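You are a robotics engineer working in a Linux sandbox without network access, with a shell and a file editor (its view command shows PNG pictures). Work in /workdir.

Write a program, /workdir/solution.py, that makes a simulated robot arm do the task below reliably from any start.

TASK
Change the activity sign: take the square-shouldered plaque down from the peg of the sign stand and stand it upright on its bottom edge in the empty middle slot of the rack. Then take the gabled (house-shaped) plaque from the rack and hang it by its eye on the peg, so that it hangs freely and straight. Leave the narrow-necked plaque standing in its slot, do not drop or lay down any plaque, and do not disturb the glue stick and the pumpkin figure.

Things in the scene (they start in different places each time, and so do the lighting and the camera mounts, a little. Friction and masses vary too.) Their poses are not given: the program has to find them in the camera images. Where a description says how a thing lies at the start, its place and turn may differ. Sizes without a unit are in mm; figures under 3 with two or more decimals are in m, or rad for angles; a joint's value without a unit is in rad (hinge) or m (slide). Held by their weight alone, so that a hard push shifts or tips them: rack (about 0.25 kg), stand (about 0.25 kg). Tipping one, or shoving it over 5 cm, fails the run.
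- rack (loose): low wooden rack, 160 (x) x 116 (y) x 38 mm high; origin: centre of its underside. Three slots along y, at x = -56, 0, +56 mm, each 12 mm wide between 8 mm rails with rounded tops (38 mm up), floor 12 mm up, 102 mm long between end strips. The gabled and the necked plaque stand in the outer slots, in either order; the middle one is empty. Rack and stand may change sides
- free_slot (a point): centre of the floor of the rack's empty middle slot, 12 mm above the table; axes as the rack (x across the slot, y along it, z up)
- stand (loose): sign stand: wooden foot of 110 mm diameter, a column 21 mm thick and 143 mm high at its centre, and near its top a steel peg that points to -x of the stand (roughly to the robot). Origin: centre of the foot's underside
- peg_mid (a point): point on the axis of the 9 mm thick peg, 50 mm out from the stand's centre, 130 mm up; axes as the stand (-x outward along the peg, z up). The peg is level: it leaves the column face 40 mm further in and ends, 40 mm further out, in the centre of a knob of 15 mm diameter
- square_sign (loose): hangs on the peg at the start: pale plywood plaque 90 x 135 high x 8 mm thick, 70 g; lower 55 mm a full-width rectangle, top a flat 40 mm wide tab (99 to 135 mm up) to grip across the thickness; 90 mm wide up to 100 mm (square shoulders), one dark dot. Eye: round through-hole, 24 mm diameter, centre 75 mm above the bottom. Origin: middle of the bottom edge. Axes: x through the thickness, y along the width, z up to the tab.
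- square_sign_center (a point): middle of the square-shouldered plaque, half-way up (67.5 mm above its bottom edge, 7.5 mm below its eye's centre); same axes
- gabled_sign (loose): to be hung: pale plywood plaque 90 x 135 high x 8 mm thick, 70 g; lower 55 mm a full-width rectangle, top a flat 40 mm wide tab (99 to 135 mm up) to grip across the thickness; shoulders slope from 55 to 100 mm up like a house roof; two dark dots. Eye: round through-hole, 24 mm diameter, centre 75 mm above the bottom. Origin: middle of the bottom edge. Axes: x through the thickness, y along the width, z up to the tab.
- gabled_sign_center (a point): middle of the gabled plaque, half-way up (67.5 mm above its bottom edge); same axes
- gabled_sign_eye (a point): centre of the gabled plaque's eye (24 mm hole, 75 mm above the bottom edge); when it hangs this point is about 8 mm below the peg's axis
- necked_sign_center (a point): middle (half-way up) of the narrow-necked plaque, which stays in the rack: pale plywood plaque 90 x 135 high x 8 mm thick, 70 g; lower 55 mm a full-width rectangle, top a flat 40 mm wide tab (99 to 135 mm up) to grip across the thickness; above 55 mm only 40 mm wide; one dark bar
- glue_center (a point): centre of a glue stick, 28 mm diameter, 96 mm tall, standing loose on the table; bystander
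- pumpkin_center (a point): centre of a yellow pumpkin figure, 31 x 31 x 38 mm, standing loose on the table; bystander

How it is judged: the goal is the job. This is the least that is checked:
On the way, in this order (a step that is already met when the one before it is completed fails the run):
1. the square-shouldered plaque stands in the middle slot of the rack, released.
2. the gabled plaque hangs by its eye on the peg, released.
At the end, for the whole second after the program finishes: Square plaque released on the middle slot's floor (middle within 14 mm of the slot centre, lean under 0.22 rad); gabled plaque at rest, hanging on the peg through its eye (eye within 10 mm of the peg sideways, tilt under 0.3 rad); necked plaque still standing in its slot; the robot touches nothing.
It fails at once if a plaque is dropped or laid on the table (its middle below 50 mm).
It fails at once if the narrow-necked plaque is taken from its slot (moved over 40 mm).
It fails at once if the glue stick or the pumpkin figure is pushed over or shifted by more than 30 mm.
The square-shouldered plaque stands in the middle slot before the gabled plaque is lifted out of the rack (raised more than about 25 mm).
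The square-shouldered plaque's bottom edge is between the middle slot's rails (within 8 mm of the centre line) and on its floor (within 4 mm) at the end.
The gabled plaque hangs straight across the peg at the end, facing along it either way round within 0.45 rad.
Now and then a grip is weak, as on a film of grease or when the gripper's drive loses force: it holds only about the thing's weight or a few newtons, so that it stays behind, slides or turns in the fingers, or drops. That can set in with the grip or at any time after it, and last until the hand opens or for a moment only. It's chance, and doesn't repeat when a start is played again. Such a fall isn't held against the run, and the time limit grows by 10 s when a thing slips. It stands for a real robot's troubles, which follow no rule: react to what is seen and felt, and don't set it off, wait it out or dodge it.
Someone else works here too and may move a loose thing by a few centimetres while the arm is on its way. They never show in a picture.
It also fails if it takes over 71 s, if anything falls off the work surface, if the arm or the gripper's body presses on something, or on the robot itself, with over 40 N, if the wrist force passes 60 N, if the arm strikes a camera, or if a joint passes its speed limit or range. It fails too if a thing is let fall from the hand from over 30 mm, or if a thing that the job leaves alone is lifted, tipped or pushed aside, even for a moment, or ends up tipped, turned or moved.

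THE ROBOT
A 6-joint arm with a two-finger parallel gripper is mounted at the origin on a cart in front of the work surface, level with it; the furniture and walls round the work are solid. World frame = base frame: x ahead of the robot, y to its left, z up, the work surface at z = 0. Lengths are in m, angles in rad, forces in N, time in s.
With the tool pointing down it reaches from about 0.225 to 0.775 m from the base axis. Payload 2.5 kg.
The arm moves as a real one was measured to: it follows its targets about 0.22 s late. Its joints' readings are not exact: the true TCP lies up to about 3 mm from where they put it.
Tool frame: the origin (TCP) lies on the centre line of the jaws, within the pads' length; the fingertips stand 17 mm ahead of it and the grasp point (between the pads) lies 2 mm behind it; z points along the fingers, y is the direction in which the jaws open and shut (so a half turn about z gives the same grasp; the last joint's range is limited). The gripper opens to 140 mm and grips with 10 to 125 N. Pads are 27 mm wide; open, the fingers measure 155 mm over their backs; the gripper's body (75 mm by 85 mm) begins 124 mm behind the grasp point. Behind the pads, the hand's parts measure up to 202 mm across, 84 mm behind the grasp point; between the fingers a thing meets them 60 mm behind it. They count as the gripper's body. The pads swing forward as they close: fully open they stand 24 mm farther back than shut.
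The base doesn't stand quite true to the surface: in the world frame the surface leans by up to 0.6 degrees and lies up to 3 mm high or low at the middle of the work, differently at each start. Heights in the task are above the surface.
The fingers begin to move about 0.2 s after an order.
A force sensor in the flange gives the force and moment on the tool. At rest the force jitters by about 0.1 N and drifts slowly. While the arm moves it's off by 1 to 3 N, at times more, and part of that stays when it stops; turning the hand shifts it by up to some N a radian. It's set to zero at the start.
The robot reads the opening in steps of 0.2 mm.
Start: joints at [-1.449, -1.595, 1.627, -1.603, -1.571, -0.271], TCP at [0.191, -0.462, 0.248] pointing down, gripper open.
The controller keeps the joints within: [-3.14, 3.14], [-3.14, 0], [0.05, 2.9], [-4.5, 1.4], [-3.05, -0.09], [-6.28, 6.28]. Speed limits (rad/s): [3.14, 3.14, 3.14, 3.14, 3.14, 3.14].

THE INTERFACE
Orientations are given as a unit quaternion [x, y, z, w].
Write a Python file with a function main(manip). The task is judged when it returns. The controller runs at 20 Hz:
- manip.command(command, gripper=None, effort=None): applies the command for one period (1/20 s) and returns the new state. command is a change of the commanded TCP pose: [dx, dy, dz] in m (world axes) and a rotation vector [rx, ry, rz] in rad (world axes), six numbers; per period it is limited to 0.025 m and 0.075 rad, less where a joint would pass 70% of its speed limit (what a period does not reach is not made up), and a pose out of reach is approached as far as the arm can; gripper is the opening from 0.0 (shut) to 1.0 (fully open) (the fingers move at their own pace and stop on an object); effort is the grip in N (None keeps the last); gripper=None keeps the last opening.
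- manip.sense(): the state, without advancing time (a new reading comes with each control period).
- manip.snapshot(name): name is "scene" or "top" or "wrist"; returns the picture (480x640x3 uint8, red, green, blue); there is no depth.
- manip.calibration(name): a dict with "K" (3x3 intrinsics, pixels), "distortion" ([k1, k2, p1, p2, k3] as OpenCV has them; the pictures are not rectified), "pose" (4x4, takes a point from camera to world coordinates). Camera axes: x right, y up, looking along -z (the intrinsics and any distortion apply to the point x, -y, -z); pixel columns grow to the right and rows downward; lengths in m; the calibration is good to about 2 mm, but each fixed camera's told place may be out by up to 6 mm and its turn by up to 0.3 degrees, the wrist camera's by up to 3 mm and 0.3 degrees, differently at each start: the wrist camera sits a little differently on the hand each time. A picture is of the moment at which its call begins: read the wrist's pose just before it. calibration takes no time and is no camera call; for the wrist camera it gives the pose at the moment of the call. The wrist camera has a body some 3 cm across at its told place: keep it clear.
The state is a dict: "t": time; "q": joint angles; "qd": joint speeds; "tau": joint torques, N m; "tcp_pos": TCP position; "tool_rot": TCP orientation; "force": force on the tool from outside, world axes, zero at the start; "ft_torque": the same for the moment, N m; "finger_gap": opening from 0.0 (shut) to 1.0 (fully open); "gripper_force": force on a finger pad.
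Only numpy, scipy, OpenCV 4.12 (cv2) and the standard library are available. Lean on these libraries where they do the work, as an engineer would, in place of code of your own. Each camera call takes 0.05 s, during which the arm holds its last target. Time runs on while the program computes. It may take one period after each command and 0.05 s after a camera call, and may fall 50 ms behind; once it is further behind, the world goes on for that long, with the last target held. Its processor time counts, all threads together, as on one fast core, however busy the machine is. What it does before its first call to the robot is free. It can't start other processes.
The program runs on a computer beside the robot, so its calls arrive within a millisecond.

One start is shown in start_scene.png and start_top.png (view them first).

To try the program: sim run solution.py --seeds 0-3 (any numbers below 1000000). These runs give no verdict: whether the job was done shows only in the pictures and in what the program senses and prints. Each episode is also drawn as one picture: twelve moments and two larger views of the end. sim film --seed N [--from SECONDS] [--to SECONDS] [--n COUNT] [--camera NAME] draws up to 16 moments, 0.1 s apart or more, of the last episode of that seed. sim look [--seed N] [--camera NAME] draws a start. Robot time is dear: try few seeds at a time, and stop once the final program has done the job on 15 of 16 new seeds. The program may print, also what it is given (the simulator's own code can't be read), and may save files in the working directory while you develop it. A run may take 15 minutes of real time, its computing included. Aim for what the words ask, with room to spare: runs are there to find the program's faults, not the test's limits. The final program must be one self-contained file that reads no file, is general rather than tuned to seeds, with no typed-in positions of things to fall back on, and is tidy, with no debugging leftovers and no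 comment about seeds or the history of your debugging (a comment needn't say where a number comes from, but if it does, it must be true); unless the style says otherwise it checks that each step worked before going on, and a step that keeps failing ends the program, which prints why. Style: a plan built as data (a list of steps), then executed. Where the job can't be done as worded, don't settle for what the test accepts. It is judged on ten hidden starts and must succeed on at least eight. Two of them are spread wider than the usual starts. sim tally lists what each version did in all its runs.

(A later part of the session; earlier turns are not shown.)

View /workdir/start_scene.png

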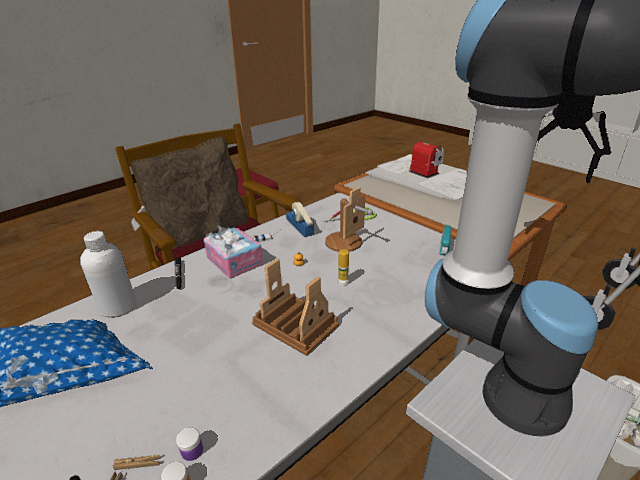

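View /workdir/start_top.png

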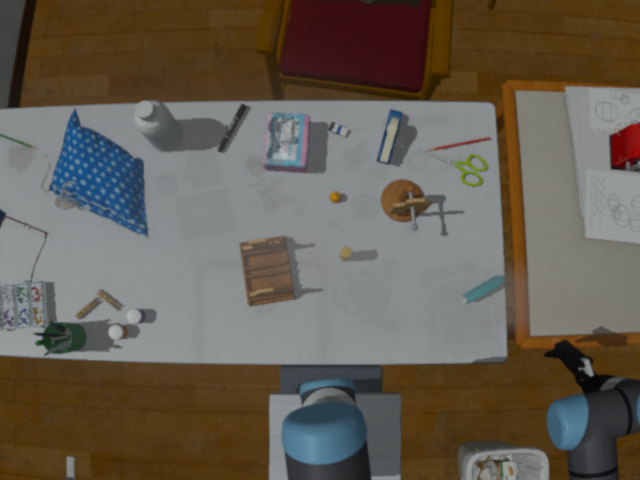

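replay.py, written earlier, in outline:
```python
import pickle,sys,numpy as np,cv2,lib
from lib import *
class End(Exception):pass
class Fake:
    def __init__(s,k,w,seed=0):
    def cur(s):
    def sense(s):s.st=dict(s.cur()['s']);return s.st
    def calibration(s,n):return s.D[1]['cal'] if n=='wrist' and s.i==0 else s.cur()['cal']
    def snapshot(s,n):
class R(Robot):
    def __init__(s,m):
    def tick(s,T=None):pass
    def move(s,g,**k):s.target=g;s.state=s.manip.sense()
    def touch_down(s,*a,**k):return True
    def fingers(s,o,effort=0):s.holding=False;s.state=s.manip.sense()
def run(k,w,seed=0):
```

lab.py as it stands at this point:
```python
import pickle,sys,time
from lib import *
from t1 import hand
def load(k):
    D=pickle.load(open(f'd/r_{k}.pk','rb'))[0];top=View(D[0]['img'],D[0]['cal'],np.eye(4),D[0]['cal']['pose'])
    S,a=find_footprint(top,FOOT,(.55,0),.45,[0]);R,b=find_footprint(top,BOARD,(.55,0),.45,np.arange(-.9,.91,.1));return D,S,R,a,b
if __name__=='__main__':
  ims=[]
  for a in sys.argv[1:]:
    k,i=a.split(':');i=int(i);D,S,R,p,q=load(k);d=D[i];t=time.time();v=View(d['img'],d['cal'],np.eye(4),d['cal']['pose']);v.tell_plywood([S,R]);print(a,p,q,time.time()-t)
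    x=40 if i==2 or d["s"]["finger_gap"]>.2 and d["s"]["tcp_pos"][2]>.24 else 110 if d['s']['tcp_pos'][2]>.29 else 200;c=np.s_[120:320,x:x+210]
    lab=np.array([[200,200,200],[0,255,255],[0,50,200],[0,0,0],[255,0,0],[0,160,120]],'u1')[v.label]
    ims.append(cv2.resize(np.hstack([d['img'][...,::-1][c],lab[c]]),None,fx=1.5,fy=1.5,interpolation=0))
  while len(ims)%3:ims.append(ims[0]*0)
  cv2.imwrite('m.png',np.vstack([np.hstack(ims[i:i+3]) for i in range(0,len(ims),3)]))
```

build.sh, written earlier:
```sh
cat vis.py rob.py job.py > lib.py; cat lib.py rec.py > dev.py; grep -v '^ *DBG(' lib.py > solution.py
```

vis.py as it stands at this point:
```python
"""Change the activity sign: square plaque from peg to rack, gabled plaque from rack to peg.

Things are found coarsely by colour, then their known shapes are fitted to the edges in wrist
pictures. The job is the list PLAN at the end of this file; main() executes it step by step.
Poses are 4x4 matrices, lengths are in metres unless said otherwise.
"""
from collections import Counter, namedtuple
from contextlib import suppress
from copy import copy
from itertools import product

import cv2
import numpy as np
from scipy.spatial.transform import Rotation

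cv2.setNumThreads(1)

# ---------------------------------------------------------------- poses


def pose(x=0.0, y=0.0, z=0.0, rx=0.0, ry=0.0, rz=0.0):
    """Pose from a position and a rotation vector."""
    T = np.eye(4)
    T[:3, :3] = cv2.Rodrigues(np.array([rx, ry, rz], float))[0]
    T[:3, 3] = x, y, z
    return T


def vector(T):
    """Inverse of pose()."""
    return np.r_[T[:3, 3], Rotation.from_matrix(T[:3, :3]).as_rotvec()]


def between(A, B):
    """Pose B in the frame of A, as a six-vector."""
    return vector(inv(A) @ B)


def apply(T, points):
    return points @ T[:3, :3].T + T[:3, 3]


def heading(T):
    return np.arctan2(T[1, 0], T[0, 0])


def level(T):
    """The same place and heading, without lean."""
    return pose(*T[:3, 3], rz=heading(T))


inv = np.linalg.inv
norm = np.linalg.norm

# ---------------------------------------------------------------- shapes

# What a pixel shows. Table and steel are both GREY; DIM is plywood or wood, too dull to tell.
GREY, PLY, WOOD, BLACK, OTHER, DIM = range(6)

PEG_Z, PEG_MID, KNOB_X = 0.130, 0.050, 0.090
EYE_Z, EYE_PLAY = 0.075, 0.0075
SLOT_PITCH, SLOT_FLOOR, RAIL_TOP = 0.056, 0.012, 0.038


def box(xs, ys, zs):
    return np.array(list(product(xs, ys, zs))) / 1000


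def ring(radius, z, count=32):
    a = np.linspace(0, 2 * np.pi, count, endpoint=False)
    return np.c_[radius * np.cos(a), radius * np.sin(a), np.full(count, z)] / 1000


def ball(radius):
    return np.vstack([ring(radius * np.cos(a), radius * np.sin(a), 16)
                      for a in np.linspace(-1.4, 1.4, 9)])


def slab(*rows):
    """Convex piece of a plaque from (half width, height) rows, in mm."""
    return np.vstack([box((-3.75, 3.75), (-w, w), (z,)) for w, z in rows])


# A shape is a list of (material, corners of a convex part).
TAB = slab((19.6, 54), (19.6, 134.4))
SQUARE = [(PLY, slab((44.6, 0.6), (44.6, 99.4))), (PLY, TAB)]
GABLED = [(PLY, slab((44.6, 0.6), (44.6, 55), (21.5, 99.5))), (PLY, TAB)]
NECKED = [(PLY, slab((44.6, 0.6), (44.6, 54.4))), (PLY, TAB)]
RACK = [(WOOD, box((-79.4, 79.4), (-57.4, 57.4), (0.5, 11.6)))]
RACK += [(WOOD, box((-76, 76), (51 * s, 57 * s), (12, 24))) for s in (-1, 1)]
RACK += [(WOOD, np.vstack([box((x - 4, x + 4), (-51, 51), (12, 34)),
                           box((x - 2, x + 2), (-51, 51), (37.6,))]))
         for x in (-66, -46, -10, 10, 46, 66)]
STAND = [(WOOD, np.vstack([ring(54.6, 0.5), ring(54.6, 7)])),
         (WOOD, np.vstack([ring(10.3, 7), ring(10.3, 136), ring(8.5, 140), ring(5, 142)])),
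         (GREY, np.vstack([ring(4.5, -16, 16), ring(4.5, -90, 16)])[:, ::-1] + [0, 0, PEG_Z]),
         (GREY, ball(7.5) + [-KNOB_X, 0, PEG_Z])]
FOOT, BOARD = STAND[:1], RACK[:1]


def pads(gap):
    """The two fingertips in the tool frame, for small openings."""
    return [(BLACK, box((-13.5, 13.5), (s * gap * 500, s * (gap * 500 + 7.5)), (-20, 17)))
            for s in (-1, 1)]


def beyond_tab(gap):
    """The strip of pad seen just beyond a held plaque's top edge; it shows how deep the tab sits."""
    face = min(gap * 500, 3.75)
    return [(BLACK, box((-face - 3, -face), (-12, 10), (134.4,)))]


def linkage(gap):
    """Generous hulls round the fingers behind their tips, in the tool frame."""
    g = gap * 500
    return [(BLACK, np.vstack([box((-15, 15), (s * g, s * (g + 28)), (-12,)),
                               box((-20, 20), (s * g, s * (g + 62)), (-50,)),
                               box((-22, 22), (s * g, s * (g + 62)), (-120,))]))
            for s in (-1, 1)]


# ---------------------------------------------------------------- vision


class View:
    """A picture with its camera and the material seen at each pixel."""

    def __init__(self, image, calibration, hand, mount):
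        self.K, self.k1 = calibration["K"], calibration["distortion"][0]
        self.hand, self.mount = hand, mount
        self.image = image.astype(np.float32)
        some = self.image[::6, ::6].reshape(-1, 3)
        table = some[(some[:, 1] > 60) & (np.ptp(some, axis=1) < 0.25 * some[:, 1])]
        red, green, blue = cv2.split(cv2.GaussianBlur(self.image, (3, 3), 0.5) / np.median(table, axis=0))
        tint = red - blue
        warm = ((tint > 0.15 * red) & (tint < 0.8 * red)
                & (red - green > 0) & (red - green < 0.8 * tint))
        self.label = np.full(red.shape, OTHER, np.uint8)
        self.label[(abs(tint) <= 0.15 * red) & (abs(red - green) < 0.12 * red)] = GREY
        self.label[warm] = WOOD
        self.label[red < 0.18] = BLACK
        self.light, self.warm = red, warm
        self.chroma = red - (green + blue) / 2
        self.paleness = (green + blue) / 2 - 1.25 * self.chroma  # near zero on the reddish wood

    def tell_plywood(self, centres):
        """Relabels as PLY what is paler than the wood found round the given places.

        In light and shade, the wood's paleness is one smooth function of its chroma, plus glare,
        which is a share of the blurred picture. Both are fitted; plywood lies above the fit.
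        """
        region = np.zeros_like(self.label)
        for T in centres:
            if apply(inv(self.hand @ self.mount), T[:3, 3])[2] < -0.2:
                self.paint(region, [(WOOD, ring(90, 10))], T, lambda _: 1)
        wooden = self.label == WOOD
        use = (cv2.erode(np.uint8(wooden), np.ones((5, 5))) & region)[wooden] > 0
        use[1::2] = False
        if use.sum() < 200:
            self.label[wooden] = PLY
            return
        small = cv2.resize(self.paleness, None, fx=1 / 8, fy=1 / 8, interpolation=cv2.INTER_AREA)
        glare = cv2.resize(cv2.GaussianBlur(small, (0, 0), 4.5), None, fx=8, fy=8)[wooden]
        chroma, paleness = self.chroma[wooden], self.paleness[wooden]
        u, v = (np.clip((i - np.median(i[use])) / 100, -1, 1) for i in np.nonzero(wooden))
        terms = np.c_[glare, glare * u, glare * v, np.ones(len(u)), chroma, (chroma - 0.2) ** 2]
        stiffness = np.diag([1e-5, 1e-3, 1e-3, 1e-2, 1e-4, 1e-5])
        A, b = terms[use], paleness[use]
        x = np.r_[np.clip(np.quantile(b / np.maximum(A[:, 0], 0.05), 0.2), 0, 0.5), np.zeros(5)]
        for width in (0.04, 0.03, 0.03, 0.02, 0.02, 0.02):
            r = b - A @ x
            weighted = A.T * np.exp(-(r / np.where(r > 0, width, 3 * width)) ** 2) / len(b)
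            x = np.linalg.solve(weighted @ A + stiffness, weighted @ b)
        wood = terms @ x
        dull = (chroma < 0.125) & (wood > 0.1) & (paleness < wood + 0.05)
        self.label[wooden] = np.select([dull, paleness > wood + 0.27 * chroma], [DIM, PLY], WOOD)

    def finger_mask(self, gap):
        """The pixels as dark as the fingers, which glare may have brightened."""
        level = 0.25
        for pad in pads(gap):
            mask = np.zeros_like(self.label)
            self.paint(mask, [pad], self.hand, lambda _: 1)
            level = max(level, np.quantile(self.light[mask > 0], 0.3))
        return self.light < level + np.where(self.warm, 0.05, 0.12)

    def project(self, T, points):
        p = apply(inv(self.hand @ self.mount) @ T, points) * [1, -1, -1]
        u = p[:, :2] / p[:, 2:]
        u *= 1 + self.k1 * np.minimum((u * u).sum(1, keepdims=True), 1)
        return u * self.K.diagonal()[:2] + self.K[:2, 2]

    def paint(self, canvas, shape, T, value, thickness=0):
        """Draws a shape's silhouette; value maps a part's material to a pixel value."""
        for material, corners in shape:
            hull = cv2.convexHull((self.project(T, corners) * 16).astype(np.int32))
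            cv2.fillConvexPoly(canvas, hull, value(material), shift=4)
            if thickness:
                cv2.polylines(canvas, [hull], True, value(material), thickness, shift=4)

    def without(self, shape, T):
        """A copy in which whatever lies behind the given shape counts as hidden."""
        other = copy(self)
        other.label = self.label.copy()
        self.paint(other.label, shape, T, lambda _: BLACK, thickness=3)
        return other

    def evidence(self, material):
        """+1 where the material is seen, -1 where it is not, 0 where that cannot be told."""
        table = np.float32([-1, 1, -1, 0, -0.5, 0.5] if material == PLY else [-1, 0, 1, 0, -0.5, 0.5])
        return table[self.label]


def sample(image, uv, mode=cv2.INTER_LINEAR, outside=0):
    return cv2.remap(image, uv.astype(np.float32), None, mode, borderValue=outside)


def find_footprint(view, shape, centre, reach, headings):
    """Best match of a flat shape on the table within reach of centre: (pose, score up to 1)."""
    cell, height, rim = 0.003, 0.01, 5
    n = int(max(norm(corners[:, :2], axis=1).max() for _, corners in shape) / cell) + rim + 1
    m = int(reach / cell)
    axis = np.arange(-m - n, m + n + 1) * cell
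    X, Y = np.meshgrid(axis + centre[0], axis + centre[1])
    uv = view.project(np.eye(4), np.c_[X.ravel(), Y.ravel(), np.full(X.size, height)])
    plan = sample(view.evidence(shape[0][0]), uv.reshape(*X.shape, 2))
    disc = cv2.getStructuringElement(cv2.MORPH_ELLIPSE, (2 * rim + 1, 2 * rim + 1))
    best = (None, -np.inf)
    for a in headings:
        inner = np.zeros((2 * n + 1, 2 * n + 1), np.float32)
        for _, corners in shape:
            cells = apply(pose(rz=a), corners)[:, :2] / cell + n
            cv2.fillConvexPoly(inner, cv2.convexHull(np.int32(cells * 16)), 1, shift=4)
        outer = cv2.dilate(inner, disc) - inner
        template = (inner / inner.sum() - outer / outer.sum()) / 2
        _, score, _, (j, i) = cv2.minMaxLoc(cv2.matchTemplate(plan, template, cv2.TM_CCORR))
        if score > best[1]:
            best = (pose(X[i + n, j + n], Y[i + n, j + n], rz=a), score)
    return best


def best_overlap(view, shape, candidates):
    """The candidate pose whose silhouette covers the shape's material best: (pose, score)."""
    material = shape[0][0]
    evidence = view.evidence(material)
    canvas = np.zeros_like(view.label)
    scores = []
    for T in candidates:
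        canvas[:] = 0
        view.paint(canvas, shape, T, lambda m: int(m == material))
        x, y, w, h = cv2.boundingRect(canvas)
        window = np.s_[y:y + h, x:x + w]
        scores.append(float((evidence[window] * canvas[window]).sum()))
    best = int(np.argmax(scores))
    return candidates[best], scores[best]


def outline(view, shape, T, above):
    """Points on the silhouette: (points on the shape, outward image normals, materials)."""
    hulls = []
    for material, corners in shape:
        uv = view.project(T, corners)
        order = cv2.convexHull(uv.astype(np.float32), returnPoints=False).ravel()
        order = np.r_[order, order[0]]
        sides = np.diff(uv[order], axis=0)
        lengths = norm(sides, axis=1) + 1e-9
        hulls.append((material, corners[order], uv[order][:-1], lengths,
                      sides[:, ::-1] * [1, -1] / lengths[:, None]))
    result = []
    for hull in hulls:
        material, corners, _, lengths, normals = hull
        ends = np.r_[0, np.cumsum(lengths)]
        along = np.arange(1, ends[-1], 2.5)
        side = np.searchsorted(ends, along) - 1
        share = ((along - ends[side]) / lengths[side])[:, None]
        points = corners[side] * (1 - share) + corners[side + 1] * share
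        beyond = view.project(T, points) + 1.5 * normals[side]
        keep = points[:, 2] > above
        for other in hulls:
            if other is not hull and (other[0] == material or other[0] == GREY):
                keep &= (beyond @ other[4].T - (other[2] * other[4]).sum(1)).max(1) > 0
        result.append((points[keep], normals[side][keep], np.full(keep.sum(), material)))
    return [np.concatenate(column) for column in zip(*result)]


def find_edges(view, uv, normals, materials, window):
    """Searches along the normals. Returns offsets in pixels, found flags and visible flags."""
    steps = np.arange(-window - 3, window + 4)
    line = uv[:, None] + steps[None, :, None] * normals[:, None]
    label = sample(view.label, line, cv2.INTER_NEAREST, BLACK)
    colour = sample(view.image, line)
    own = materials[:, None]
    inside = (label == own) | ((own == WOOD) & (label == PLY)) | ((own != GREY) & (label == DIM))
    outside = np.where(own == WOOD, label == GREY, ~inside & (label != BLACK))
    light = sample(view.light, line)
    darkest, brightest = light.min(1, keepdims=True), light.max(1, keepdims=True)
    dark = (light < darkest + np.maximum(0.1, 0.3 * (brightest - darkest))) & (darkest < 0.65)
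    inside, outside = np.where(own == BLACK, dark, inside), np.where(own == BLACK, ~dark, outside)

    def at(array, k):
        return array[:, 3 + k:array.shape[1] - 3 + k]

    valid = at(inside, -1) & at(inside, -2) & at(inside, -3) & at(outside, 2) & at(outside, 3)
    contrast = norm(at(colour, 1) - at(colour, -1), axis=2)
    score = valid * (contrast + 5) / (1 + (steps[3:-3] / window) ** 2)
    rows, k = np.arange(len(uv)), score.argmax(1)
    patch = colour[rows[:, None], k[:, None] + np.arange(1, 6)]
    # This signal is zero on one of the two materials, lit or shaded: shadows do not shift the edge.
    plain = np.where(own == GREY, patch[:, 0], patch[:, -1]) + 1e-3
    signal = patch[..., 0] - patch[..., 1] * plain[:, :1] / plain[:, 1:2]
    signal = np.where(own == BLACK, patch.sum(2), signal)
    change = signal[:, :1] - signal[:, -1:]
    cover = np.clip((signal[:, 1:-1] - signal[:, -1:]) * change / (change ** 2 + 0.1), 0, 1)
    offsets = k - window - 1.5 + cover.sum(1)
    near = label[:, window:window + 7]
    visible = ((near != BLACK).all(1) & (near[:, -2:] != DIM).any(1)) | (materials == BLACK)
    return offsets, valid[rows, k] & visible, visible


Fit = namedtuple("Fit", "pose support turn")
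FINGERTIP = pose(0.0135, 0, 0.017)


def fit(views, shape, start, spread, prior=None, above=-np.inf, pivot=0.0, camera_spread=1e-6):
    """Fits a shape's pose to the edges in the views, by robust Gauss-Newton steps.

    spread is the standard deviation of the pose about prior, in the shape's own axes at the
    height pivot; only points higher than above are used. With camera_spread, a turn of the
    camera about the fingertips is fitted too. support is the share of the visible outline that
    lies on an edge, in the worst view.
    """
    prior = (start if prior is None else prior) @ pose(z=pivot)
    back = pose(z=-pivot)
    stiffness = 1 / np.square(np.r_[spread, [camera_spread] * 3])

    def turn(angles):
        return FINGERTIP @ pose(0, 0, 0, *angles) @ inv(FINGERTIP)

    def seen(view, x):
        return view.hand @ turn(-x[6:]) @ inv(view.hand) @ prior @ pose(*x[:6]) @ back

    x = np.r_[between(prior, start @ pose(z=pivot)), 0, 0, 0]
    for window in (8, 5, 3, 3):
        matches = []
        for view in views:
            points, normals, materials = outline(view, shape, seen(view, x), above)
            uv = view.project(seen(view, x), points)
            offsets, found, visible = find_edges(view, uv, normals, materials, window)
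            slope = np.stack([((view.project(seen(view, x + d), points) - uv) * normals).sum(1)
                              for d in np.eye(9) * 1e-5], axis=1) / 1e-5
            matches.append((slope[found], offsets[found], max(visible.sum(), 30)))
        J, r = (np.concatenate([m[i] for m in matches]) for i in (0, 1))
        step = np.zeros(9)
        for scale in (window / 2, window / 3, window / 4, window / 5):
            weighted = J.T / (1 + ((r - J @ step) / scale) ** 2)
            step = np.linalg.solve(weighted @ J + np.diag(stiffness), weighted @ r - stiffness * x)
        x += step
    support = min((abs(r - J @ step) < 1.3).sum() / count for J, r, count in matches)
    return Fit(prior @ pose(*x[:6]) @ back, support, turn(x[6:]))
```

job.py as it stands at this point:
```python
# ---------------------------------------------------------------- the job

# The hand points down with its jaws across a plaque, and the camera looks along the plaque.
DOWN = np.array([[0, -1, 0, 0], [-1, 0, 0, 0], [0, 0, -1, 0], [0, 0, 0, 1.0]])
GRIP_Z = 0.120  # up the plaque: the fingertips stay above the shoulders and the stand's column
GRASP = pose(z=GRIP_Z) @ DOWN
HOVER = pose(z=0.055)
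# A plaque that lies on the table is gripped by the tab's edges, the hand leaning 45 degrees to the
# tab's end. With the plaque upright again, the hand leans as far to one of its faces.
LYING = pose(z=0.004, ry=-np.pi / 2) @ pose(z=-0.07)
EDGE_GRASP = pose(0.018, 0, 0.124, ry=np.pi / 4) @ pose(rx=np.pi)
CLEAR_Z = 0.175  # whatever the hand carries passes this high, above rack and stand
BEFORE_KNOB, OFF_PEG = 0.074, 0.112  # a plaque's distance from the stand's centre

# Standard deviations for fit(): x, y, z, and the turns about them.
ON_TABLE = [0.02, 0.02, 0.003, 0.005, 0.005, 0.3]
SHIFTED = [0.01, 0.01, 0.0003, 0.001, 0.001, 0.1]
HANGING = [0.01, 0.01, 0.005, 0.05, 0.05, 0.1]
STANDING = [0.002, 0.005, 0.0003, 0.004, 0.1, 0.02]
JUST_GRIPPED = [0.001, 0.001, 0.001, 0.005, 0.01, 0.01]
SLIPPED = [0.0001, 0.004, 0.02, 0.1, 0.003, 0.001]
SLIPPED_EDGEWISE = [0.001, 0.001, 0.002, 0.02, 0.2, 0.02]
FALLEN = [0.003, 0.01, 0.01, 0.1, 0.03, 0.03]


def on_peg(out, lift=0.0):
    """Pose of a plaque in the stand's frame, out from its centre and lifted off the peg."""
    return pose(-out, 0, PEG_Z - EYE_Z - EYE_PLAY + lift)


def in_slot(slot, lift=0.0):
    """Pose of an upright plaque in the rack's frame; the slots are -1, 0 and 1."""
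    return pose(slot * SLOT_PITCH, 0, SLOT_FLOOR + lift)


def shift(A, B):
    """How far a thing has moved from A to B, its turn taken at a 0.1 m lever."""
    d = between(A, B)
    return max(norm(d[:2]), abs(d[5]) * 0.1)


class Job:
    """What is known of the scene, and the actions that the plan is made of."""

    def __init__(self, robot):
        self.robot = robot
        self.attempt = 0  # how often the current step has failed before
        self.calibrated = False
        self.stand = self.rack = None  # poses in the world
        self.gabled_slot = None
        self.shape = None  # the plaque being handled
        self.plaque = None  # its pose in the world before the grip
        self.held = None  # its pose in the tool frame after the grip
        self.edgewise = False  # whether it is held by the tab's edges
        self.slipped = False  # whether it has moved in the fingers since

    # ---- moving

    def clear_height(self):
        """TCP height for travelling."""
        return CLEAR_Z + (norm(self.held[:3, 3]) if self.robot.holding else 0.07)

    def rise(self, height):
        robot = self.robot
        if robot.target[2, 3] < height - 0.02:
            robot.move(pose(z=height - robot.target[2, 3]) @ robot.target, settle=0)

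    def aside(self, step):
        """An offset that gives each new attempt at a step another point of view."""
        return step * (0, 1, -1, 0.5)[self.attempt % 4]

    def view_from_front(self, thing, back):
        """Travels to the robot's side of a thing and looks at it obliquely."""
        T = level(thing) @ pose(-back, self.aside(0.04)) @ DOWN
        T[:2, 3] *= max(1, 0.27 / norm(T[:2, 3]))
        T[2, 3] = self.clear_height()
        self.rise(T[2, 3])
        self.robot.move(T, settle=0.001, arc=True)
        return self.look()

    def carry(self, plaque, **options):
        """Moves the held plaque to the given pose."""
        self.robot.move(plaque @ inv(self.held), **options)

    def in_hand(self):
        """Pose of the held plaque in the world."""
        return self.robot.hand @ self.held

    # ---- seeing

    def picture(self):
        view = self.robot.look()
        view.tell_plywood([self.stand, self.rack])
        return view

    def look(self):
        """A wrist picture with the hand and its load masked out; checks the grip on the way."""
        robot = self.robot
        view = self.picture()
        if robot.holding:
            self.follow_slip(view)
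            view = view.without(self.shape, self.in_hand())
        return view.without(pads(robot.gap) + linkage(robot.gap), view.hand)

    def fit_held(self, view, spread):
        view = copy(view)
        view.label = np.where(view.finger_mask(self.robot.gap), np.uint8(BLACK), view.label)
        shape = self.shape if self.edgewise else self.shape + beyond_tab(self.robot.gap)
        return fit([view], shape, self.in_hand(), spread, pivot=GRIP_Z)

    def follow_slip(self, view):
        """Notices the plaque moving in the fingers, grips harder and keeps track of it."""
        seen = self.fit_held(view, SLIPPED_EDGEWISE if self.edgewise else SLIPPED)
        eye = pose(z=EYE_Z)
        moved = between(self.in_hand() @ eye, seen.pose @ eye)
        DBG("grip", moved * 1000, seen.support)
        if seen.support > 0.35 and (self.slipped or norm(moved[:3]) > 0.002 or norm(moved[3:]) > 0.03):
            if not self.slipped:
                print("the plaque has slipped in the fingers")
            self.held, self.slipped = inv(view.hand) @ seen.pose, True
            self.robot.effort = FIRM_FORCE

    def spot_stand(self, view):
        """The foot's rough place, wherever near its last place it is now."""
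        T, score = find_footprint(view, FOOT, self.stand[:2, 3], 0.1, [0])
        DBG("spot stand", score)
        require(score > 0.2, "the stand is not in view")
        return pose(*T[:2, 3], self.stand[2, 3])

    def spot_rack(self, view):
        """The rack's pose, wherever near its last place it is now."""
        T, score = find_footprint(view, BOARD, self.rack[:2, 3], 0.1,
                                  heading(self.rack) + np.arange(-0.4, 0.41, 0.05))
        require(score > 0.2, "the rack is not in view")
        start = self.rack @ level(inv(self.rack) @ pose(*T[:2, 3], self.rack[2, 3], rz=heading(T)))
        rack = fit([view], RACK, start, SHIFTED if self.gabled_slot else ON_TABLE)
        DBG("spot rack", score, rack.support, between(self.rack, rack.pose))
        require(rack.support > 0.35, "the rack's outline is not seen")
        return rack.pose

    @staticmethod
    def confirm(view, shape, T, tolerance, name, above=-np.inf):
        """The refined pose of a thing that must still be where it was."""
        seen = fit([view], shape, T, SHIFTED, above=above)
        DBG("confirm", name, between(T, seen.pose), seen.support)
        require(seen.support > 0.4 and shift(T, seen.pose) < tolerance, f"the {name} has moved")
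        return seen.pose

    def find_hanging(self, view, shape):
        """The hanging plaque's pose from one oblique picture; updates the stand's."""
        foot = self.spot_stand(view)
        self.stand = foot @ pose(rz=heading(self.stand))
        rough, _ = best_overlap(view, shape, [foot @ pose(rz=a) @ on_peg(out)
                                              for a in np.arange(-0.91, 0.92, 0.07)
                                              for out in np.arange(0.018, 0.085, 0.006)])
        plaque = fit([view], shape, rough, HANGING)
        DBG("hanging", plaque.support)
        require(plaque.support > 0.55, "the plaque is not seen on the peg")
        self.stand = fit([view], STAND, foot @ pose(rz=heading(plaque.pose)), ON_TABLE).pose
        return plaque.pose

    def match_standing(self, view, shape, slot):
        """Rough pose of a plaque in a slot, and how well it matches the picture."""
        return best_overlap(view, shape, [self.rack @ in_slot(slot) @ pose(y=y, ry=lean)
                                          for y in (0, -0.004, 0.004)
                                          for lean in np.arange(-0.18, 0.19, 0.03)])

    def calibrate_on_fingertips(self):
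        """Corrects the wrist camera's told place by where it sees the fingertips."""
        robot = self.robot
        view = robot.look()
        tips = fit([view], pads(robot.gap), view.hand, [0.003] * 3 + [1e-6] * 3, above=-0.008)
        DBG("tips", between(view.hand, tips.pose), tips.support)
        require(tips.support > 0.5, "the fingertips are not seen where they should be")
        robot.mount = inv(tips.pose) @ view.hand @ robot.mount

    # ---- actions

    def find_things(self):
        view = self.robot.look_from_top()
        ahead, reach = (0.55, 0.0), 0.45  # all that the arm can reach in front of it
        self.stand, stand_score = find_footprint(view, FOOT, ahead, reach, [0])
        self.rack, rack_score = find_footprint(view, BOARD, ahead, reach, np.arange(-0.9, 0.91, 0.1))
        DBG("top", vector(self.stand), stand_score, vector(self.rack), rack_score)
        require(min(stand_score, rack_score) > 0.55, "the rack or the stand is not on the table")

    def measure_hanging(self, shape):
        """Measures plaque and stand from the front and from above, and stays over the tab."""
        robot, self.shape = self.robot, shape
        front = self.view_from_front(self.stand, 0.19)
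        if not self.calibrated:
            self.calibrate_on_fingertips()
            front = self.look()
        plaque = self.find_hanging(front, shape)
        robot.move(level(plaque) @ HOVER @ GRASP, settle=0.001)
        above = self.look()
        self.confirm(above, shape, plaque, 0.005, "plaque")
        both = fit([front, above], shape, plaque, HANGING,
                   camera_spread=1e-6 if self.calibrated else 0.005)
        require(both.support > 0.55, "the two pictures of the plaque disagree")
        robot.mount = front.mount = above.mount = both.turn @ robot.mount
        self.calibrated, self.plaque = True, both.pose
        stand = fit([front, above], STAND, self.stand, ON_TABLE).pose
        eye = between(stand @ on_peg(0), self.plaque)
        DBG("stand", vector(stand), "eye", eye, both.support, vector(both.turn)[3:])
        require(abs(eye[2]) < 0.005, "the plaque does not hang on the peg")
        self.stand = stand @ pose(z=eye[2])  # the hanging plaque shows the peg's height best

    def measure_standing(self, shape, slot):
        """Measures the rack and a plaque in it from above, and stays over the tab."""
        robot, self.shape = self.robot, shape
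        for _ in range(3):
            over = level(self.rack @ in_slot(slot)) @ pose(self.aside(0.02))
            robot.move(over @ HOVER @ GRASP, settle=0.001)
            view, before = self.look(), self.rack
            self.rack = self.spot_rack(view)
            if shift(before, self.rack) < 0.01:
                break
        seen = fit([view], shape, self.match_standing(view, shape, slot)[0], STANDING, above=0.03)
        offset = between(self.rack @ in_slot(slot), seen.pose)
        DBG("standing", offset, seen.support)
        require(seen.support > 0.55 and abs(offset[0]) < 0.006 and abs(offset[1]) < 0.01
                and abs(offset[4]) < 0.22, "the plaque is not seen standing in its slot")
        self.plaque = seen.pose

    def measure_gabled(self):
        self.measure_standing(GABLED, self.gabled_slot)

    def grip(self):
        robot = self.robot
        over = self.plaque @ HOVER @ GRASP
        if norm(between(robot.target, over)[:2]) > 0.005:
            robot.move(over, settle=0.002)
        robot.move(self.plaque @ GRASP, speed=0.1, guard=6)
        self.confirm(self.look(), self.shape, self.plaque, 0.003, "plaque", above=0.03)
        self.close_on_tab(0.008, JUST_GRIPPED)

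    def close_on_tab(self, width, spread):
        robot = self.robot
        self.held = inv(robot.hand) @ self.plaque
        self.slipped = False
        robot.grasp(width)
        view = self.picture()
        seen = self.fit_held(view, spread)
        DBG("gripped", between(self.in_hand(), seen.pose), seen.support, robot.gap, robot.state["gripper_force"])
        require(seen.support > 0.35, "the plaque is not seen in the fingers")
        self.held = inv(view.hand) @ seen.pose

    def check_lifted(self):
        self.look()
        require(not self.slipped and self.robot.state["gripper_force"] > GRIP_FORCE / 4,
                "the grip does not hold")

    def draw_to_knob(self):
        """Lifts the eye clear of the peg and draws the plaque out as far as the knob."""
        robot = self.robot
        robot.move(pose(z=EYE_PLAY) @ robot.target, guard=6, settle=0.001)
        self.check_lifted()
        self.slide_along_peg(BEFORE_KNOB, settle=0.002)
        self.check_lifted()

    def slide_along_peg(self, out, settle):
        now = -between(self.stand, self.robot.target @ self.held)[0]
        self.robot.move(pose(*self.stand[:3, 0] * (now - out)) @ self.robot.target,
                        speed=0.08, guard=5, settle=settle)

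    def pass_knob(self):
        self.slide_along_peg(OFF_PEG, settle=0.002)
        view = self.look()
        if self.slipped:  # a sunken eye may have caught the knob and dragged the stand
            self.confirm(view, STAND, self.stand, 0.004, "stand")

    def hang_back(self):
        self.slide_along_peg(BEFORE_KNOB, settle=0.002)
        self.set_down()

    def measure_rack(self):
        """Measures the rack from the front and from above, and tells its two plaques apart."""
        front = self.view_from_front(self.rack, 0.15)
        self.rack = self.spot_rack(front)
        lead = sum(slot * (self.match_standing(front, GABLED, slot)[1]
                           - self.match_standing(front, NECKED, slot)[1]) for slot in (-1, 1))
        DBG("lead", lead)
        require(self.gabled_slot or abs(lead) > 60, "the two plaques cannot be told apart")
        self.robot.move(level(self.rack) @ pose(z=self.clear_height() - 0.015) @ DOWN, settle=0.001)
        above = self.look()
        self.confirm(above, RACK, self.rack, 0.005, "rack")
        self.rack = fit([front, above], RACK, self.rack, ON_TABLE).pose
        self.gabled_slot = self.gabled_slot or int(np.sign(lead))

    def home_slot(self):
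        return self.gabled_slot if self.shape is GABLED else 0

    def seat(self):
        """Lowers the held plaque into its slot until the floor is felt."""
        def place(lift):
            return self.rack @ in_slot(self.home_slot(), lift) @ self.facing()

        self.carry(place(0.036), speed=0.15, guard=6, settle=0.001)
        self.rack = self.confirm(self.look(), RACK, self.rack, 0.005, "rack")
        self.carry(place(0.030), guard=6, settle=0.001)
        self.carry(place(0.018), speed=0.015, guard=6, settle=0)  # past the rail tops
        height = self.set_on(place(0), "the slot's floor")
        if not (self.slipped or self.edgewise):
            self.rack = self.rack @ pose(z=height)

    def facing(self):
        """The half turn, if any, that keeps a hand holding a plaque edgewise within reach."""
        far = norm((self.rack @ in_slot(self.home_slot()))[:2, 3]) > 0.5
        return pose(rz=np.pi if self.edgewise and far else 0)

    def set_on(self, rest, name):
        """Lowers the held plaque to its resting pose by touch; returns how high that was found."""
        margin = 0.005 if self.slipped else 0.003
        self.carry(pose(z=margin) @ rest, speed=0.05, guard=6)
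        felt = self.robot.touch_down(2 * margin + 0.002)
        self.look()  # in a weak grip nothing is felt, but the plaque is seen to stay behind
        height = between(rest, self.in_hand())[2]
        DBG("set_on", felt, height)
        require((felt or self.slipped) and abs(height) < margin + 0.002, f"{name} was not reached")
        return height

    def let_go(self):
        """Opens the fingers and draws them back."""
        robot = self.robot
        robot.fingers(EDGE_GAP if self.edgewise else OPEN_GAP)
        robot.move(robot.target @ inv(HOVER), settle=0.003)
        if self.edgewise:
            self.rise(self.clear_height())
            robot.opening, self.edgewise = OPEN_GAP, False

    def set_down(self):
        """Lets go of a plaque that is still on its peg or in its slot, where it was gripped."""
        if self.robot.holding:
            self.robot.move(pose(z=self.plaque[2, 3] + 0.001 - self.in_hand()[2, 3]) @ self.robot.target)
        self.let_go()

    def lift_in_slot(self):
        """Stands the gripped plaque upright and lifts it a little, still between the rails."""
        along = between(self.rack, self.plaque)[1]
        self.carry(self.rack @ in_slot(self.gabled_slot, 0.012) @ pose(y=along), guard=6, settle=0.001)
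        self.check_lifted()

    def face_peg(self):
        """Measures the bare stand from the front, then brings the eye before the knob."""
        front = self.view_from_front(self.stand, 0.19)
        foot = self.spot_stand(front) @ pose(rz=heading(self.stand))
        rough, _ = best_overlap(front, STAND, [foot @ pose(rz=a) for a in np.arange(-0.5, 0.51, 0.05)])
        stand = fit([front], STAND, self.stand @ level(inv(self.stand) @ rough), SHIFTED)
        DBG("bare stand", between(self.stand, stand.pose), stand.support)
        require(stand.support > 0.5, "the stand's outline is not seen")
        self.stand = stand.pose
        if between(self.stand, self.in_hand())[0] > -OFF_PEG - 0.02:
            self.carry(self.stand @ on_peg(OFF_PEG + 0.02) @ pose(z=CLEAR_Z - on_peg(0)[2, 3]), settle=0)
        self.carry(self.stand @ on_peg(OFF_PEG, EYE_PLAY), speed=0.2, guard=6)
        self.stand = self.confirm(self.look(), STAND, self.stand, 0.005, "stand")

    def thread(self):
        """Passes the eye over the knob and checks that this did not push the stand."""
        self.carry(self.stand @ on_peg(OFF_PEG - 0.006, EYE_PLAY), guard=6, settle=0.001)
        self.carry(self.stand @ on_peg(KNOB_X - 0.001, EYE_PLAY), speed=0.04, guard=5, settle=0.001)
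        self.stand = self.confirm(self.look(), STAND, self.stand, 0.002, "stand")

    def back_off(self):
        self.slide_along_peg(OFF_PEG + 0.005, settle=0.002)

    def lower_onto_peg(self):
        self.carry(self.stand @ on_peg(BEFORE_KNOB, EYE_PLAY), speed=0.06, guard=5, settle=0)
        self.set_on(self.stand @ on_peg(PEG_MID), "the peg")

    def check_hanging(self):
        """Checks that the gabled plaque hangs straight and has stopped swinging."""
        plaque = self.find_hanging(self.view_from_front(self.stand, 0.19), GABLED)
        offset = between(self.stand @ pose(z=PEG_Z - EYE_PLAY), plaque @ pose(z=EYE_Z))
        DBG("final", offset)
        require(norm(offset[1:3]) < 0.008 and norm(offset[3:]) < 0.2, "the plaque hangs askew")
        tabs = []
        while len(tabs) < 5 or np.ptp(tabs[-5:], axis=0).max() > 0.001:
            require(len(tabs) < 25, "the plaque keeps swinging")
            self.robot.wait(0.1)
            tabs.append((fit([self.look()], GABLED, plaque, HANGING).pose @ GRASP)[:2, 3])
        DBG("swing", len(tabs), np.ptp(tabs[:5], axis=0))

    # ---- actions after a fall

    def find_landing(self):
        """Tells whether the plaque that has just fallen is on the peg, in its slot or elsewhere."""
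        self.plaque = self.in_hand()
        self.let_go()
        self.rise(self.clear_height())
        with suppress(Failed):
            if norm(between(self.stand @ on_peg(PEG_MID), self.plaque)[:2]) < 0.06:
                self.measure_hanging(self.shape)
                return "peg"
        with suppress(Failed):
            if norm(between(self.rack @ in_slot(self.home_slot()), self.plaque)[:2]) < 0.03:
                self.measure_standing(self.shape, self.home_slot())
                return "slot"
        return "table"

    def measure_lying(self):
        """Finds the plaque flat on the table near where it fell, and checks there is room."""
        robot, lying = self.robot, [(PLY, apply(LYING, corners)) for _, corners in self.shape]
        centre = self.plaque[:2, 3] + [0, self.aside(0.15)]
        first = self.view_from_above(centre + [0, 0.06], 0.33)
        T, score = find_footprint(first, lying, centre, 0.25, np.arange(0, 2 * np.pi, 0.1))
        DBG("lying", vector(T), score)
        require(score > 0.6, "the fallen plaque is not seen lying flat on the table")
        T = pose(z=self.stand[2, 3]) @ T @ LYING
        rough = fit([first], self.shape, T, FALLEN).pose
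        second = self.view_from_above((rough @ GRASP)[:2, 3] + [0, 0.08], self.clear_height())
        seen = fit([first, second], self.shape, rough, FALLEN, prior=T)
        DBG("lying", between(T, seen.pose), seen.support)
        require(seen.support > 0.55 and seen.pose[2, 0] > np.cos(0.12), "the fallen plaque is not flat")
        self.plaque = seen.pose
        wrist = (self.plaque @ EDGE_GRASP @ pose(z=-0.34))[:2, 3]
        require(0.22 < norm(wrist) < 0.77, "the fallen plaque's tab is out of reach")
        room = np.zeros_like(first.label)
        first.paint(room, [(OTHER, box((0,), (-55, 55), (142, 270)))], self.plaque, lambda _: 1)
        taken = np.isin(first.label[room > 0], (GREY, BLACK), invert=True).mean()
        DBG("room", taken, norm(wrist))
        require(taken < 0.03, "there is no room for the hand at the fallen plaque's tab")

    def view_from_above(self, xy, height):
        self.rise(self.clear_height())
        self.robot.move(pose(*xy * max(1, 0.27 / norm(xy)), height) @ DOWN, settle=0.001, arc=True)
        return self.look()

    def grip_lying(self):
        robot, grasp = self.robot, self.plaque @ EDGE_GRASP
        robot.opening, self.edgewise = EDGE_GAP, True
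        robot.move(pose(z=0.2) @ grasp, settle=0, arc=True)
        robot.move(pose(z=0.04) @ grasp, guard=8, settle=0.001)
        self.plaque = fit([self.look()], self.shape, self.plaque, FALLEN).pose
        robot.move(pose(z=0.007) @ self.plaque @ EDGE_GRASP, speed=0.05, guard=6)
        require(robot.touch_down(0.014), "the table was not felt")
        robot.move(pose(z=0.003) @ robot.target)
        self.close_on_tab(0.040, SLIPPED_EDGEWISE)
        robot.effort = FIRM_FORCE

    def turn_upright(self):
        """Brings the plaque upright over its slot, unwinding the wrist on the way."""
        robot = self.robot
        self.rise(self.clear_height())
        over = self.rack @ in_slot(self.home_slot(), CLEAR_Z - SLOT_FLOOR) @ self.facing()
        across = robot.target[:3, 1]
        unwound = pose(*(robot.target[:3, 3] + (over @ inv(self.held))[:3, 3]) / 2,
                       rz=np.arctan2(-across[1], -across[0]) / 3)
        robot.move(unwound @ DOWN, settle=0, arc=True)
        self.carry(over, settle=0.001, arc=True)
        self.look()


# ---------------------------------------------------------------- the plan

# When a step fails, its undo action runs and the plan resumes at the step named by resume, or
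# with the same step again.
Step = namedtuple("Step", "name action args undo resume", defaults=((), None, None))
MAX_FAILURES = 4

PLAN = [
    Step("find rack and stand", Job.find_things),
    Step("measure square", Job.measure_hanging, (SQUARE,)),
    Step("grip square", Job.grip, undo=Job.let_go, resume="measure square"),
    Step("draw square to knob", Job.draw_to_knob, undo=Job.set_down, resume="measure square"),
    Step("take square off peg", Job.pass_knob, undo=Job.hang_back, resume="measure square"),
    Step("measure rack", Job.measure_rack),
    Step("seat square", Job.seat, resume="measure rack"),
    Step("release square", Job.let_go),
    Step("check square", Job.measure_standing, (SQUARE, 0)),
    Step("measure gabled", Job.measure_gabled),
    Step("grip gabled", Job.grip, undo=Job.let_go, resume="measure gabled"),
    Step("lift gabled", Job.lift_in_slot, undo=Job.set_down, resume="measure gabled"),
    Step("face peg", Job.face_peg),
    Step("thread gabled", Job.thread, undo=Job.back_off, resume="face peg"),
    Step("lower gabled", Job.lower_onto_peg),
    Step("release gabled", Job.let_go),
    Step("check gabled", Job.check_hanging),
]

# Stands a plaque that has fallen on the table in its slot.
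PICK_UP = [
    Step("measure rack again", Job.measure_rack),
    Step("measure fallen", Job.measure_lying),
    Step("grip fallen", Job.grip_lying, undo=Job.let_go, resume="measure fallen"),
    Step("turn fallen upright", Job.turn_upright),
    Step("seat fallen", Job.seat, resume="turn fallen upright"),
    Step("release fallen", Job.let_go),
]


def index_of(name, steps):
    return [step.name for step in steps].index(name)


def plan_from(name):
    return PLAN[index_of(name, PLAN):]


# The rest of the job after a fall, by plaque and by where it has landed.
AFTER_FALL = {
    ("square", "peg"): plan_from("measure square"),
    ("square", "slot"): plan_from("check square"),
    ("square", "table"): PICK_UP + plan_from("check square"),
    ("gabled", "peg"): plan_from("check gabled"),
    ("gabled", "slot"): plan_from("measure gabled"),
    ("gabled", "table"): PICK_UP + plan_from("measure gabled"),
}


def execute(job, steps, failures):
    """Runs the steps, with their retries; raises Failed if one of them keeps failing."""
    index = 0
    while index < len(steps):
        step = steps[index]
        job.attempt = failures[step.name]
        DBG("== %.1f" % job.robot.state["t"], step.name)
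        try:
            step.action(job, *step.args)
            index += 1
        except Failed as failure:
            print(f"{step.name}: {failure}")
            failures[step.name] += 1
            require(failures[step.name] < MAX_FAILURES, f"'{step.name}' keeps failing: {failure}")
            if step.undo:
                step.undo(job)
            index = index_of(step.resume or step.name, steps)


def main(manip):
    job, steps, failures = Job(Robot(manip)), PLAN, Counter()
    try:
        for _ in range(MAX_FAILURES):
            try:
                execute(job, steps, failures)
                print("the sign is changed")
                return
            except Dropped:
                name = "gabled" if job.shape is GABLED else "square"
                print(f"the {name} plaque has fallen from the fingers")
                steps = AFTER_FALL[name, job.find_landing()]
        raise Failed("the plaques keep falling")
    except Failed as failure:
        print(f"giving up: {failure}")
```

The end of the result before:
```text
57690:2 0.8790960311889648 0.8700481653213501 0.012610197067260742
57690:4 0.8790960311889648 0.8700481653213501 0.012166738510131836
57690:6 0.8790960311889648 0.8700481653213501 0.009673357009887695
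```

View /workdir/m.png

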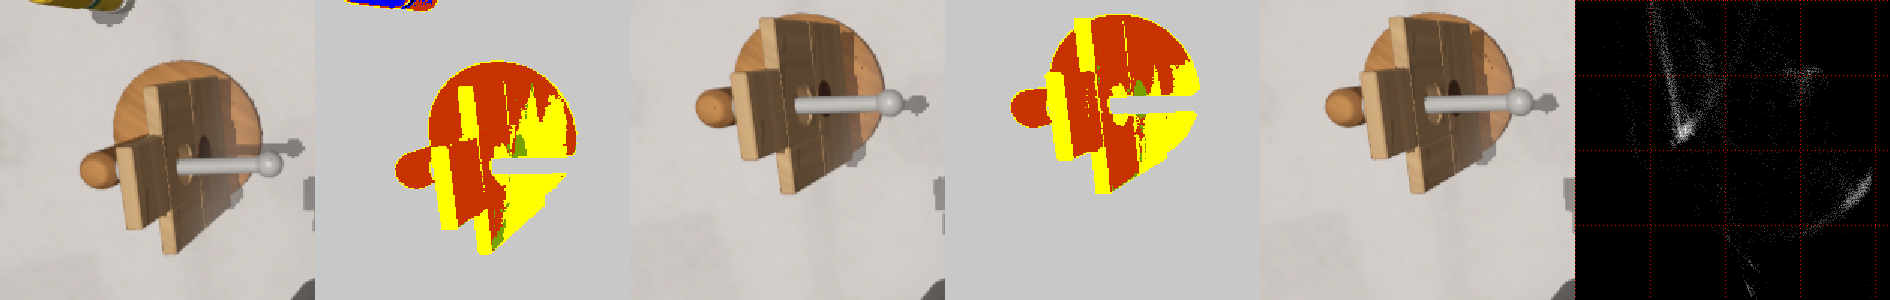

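```bash
cd /workdir; python3 - <<'E'
def rep(a,b):
    global s
    assert a in s,a
    s=s.replace(a,b)
s=open('vis.py').read()
rep('''    def tell_plywood(self, centres):
        """Relabels as PLY what is paler than the wood found round the given places.
''','''    def tell_plywood(self, centres, wary=False):
        """Labels as PLY what is paler than the wood found round the given places.
''')
rep('''plywood lies above the fit.
''','''plywood lies above the fit.
        A wary fit learns from the richest colours only, for when plywood hides most of the wood.
''')
rep("        wooden = self.label == WOOD\n","        wooden = self.warm & (self.label != BLACK)\n")
rep('''        stiffness = np.diag([1e-5, 1e-3, 1e-3, 1e-2, 1e-4, 1e-5])
''','''        stiffness = np.diag([1e-5, 1e-3, 1e-3, 1e-2, 1e-4, 1e-5])
        if wary:
            use &= chroma > np.quantile(chroma[use], 0.7)
            stiffness = np.diag([1e-5, 1e-2, 1e-2, 1, 1, 1])
''')
open('vis.py','w').write(s)
s=open('job.py').read()
a=s.index("    def find_hanging");b=s.index("    def match_standing")
s=s[:a]+'''    def find_hanging(self, view, shape):
        """The hanging plaque's pose from one oblique picture; updates the stand's."""
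        foot = self.spot_stand(view)
        self.stand = foot @ pose(rz=heading(self.stand))
        candidates = [foot @ pose(rz=a) @ on_peg(out)
                      for a in np.arange(-0.91, 0.92, 0.07) for out in np.arange(0.018, 0.085, 0.006)]
        results = []
        for wary in (False, True):
            view.tell_plywood([foot], wary)
            seen = fit([view], shape, best_overlap(view, shape, candidates)[0], HANGING)
            results.append((seen, view.label.copy()))
        DBG("hanging", *[r[0].support for r in results])
        plaque, view.label = max(results, key=lambda result: result[0].support)
        require(plaque.support > 0.55, "the plaque is not seen on the peg")
        self.stand = fit([view], STAND, foot @ pose(rz=heading(plaque.pose)), ON_TABLE).pose
        return plaque.pose

'''+s[b:]
rep('''            tabs.append((fit([self.look()], GABLED, plaque, HANGING).pose @ GRASP)[:2, 3])
''','''            tabs.append((self.find_hanging(self.look(), GABLED) @ GRASP)[:2, 3])
''')
rep('''        if self.robot.holding:
            self.robot.move(pose(z=self.plaque[2, 3] + 0.001 - self.in_hand()[2, 3]) @ self.robot.target)
''','''        robot = self.robot
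        self.look()
        with suppress(Failed):  # meeting the support early does no harm
            robot.move(pose(z=self.plaque[2, 3] + 0.001 - self.in_hand()[2, 3]) @ robot.target,
                       speed=0.02, guard=4)
''')
rep('''        self.carry(self.stand @ on_peg(BEFORE_KNOB, EYE_PLAY), speed=0.06, guard=5, settle=0)
''','''        self.carry(self.stand @ on_peg(PEG_MID, EYE_PLAY), speed=0.06, guard=5, settle=0.002)
        self.look()
''')
rep('Step("lower gabled", Job.lower_onto_peg),','Step("lower gabled", Job.lower_onto_peg, undo=Job.look),')
rep('''        require(taken < 0.03, "there''','''        obstacles = np.vstack([apply(self.stand, corners) for _, corners in STAND]
                              + [apply(self.rack, box(range(-80, 81, 40), (-58, 0, 58), (38, 147)))])
        up, side, along = apply(inv(self.plaque), obstacles).T
        beneath = (abs(side) < 0.065 + np.maximum(along - 0.13, 0) / 2) & (along > 0.09)
        blocked = (beneath & (up > np.maximum(along - 0.2, 0))).any()
        require(taken < 0.03 and not blocked, "there''')
rep("robot.move(pose(z=0.04) @ grasp, guard=8, settle=0.001)","robot.move(pose(z=0.04) @ grasp, speed=0.1, guard=6, settle=0.001)")
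open('job.py','w').write(s)
E
sh build.sh; cat > t6.py <<'E'
from replay import *
import glob
fs=sorted(glob.glob('d/r_*.pk'));fs=[f for f in fs if f[4:9] not in('59941','55320','59425')]
class Stop(Exception):pass
for f in fs[int(sys.argv[1])::4]:
    out=[];ref=None
    for w,sd in[(0,0)]+[(w,s) for w in(.2,.4) for s in range(4)]:
        L=[];lib.DBG=lambda *a:L.append(a);j=Job(R(Fake(f[4:9],w,sd+int(f[4:9]))))
        try:j.find_things();j.measure_hanging(SQUARE);T=j.plaque@pose(z=.075);ref=T if ref is None else ref;e='%.1f'%(1000*max(norm(between(ref,T)[:3]),0))
        except Failed as x:e='FAIL:'+str(x)[:18]
        h=[a for a in L if a[0]=='hanging'];out.append(('%.2f/%.2f '%h[0][1:] if h else '')+e)
    print(f[4:9],' | '.join(out))
E
for i in 0 1 2 3; do OMP_NUM_THREADS=1 python3 t6.py $i > o_$i & done; wait; cat o_*; rm o_*
```

```text
51126 0.89/0.90 0.0 | 0.89/0.90 0.1 | 0.90/0.91 0.0 | 0.88/0.90 0.1 | 0.89/0.90 0.1 | 0.88/0.88 0.2 | 0.90/0.89 0.1 | 0.89/0.90 0.2 | 0.88/0.88 0.1
57160 0.94/0.93 0.0 | 0.95/0.95 0.1 | 0.95/0.95 0.0 | 0.95/0.95 0.2 | 0.95/0.95 0.1 | 0.92/0.92 0.1 | 0.95/0.91 0.1 | 0.94/0.94 0.1 | 0.95/0.93 0.1
58376 0.95/0.95 0.0 | 0.94/0.95 0.1 | 0.95/0.94 0.0 | 0.94/0.95 0.1 | 0.96/0.96 0.0 | 0.94/0.90 0.2 | 0.95/0.90 0.1 | 0.95/0.95 0.1 | 0.94/0.94 0.1
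61421 0.93/0.93 0.0 | 0.94/0.94 0.1 | 0.95/0.94 0.1 | 0.94/0.93 0.1 | 0.94/0.94 0.0 | 0.71/0.94 0.1 | 0.94/0.94 0.1 | 0.93/0.77 0.2 | 0.94/0.94 0.1
51711 0.91/0.92 0.0 | 0.90/0.90 0.0 | 0.85/0.92 0.1 | 0.91/0.92 0.1 | 0.84/0.90 0.1 | 0.84/0.88 0.1 | 0.81/0.91 0.2 | 0.92/0.92 0.1 | 0.83/0.90 0.1
57241 0.89/0.83 0.0 | 0.89/0.82 0.1 | 0.90/0.82 0.0 | 0.89/0.83 0.1 | 0.90/0.83 0.1 | 0.70/0.66 0.1 | 0.89/0.72 0.1 | 0.68/0.56 0.1 | 0.70/0.52 0.1
58931 0.96/0.96 0.0 | 0.95/0.95 0.2 | 0.96/0.95 0.2 | 0.96/0.96 0.1 | 0.95/0.95 0.1 | 0.95/0.87 0.2 | 0.95/0.94 0.3 | 0.96/0.93 0.1 | 0.95/0.93 0.2
61723 0.91/0.88 0.0 | 0.93/0.87 0.0 | 0.80/0.74 0.1 | 0.90/0.85 0.1 | 0.92/0.86 0.1 | 0.84/0.76 0.1 | 0.66/0.66 0.2 | 0.78/0.65 0.3 | 0.79/0.74 0.1
52846 0.90/0.90 0.0 | 0.90/0.90 0.0 | 0.90/0.90 0.0 | 0.90/0.91 0.0 | 0.86/0.90 0.1 | 0.89/0.89 0.1 | 0.87/0.89 0.1 | 0.88/0.90 0.0 | 0.87/0.89 0.1
57690 0.19/0.74 FAIL:the two pictures o | 0.25/0.73 0.0 | 0.25/0.74 0.2 | 0.26/0.74 0.1 | 0.27/0.74 FAIL:the two pictures o | 0.21/0.69 0.1 | 0.14/0.66 0.2 | 0.26/0.74 0.2 | 0.24/0.71 0.2
60306 0.93/0.92 0.0 | 0.91/0.92 0.0 | 0.92/0.89 0.1 | 0.92/0.91 0.1 | 0.93/0.92 0.0 | 0.94/0.93 0.1 | 0.75/0.90 0.1 | 0.75/0.87 0.1 | 0.78/0.90 0.1
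61912 0.94/0.92 0.0 | 0.93/0.93 0.1 | 0.94/0.93 0.0 | 0.92/0.92 0.2 | 0.93/0.93 0.1 | 0.92/0.71 0.1 | 0.91/0.91 0.1 | 0.91/0.91 0.2 | 0.92/0.92 0.1
56574 0.97/0.74 0.0 | 0.97/0.83 0.1 | 0.94/0.81 0.1 | 0.96/0.79 0.3 | 0.93/0.79 0.1 | 0.90/0.89 0.2 | 0.92/0.59 0.3 | 0.83/0.90 0.3 | 0.91/0.84 0.3
57721 0.84/0.91 0.0 | 0.81/0.91 0.0 | 0.80/0.88 0.2 | 0.80/0.90 0.1 | 0.84/0.91 0.1 | 0.81/0.90 0.1 | 0.78/0.78 0.3 | 0.81/0.86 0.0 | 0.85/0.90 0.1
60498 0.94/0.94 0.0 | 0.94/0.94 0.1 | 0.93/0.93 0.1 | 0.95/0.95 0.1 | 0.95/0.95 0.2 | 0.94/0.94 0.1 | 0.94/0.92 0.1 | 0.95/0.95 0.1 | 0.95/0.95 0.1
62719 0.93/0.93 0.0 | 0.93/0.93 0.2 | 0.93/0.93 0.0 | 0.93/0.93 0.1 | 0.93/0.93 0.1 | 0.58/0.93 0.2 | 0.00/0.93 0.1 | 0.00/0.93 0.1 | 0.00/0.94 0.1
```

```bash
cd /workdir; python3 - <<'E'
def rep(a,b):
    global s
    assert a in s,a
    s=s.replace(a,b)
s=open('job.py').read()
rep('''            tabs.append((self.find_hanging(self.look(), GABLED) @ GRASP)[:2, 3])
''','''            view = self.look()
            view.tell_plywood([self.stand], wary=True)
            tabs.append((fit([view], GABLED, plaque, HANGING).pose @ GRASP)[:2, 3])
''')
rep("view.tell_plywood([self.stand, self.rack])","view.tell_plywood([self.stand, self.rack], wary=self.attempt == 2)")
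open('job.py','w').write(s)
E
sh build.sh; python3 - <<'E'
from lab import *
cal=pickle.load(open('d/r_57690.pk','rb'))[0][0]['cal'];o=[]
for f in open('looks.txt'):
    v=View(cv2.imread(f.strip())[...,::-1].copy(),cal,np.eye(4),cal['pose'])
    S,a=find_footprint(v,FOOT,(.55,0),.45,[0]);R,b=find_footprint(v,BOARD,(.55,0),.45,np.arange(-.9,.91,.1));o.append([*S[:2,3],a,*R[:2,3],heading(R),b])
o=np.array(o);np.set_printoptions(precision=2,suppress=True);print(o.min(0),o.max(0),np.sort(o[:,2])[:4],norm(o[:,:2]-o[:,3:5],axis=1).min())
E
(cat dev.py fault.py; echo 'arm_drop("lower gabled",0.3);arm_drop("take square off peg",-1,4)') > f3.py;  (cat dev.py fault.py; echo 'arm_drop("face peg",1.5)') > f4.py
sim run f3.py --seeds 17; sim run f4.py --seeds 18-19
```

```text
[ 0.45 -0.33  0.77  0.46 -0.29 -0.3   0.82] [0.65 0.32 0.89 0.62 0.34 0.3  0.95] [0.77 0.78 0.79 0.79] 0.21633307652783937
seed 17: ran (41.99 s, 0.19 s of it while the program computed)
  peaks (forces smoothed over 0.04 s; joint_speed as a share of its limit): {'wrist_N': 5.46, 'joint_speed': 0.34}
  printed:
    take square off peg: the hand met something on its way
    the plaque has slipped in the fingers
    lower gabled: the hand met something on its way
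    the plaque has slipped in the fingers
    the sign is changed
    d/r_52846.pk end 40.7
seed 17 drawn, picture: /workdir/pics/film_29_17.png
1 run
seed 18: ran (39.22 s, 0.07 s of it while the program computed)
  peaks (forces smoothed over 0.04 s; joint_speed as a share of its limit): {'wrist_N': 5.59, 'joint_speed': 0.3}
  printed:
    the gabled plaque has fallen from the fingers
    measure fallen: the fallen plaque's tab is out of reach
    measure fallen: the fallen plaque's tab is out of reach
    measure fallen: the fallen plaque is not seen lying flat on the table
    measure fallen: the fallen plaque's tab is out of reach
    giving up: 'measure fallen' keeps failing: the fallen plaque's tab is out of reach
    d/r_56721.pk end 37.9
seed 19: ran (38.37 s, 0.07 s of it while the program computed)
  peaks (forces smoothed over 0.04 s; joint_speed as a share of its limit): {'wrist_N': 6.8, 'joint_speed': 0.32}
  printed:
    the gabled plaque has fallen from the fingers
    measure fallen: the fallen plaque's tab is out of reach
    measure fallen: the fallen plaque's tab is out of reach
    measure fallen: the fallen plaque is not seen lying flat on the table
    measure fallen: the fallen plaque's tab is out of reach
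    giving up: 'measure fallen' keeps failing: the fallen plaque's tab is out of reach
    d/r_57690.pk end 37.1
seed 18 drawn, picture: /workdir/pics/film_31_18.png
seed 19 drawn, picture: /workdir/pics/film_31_19.png
2 run
```

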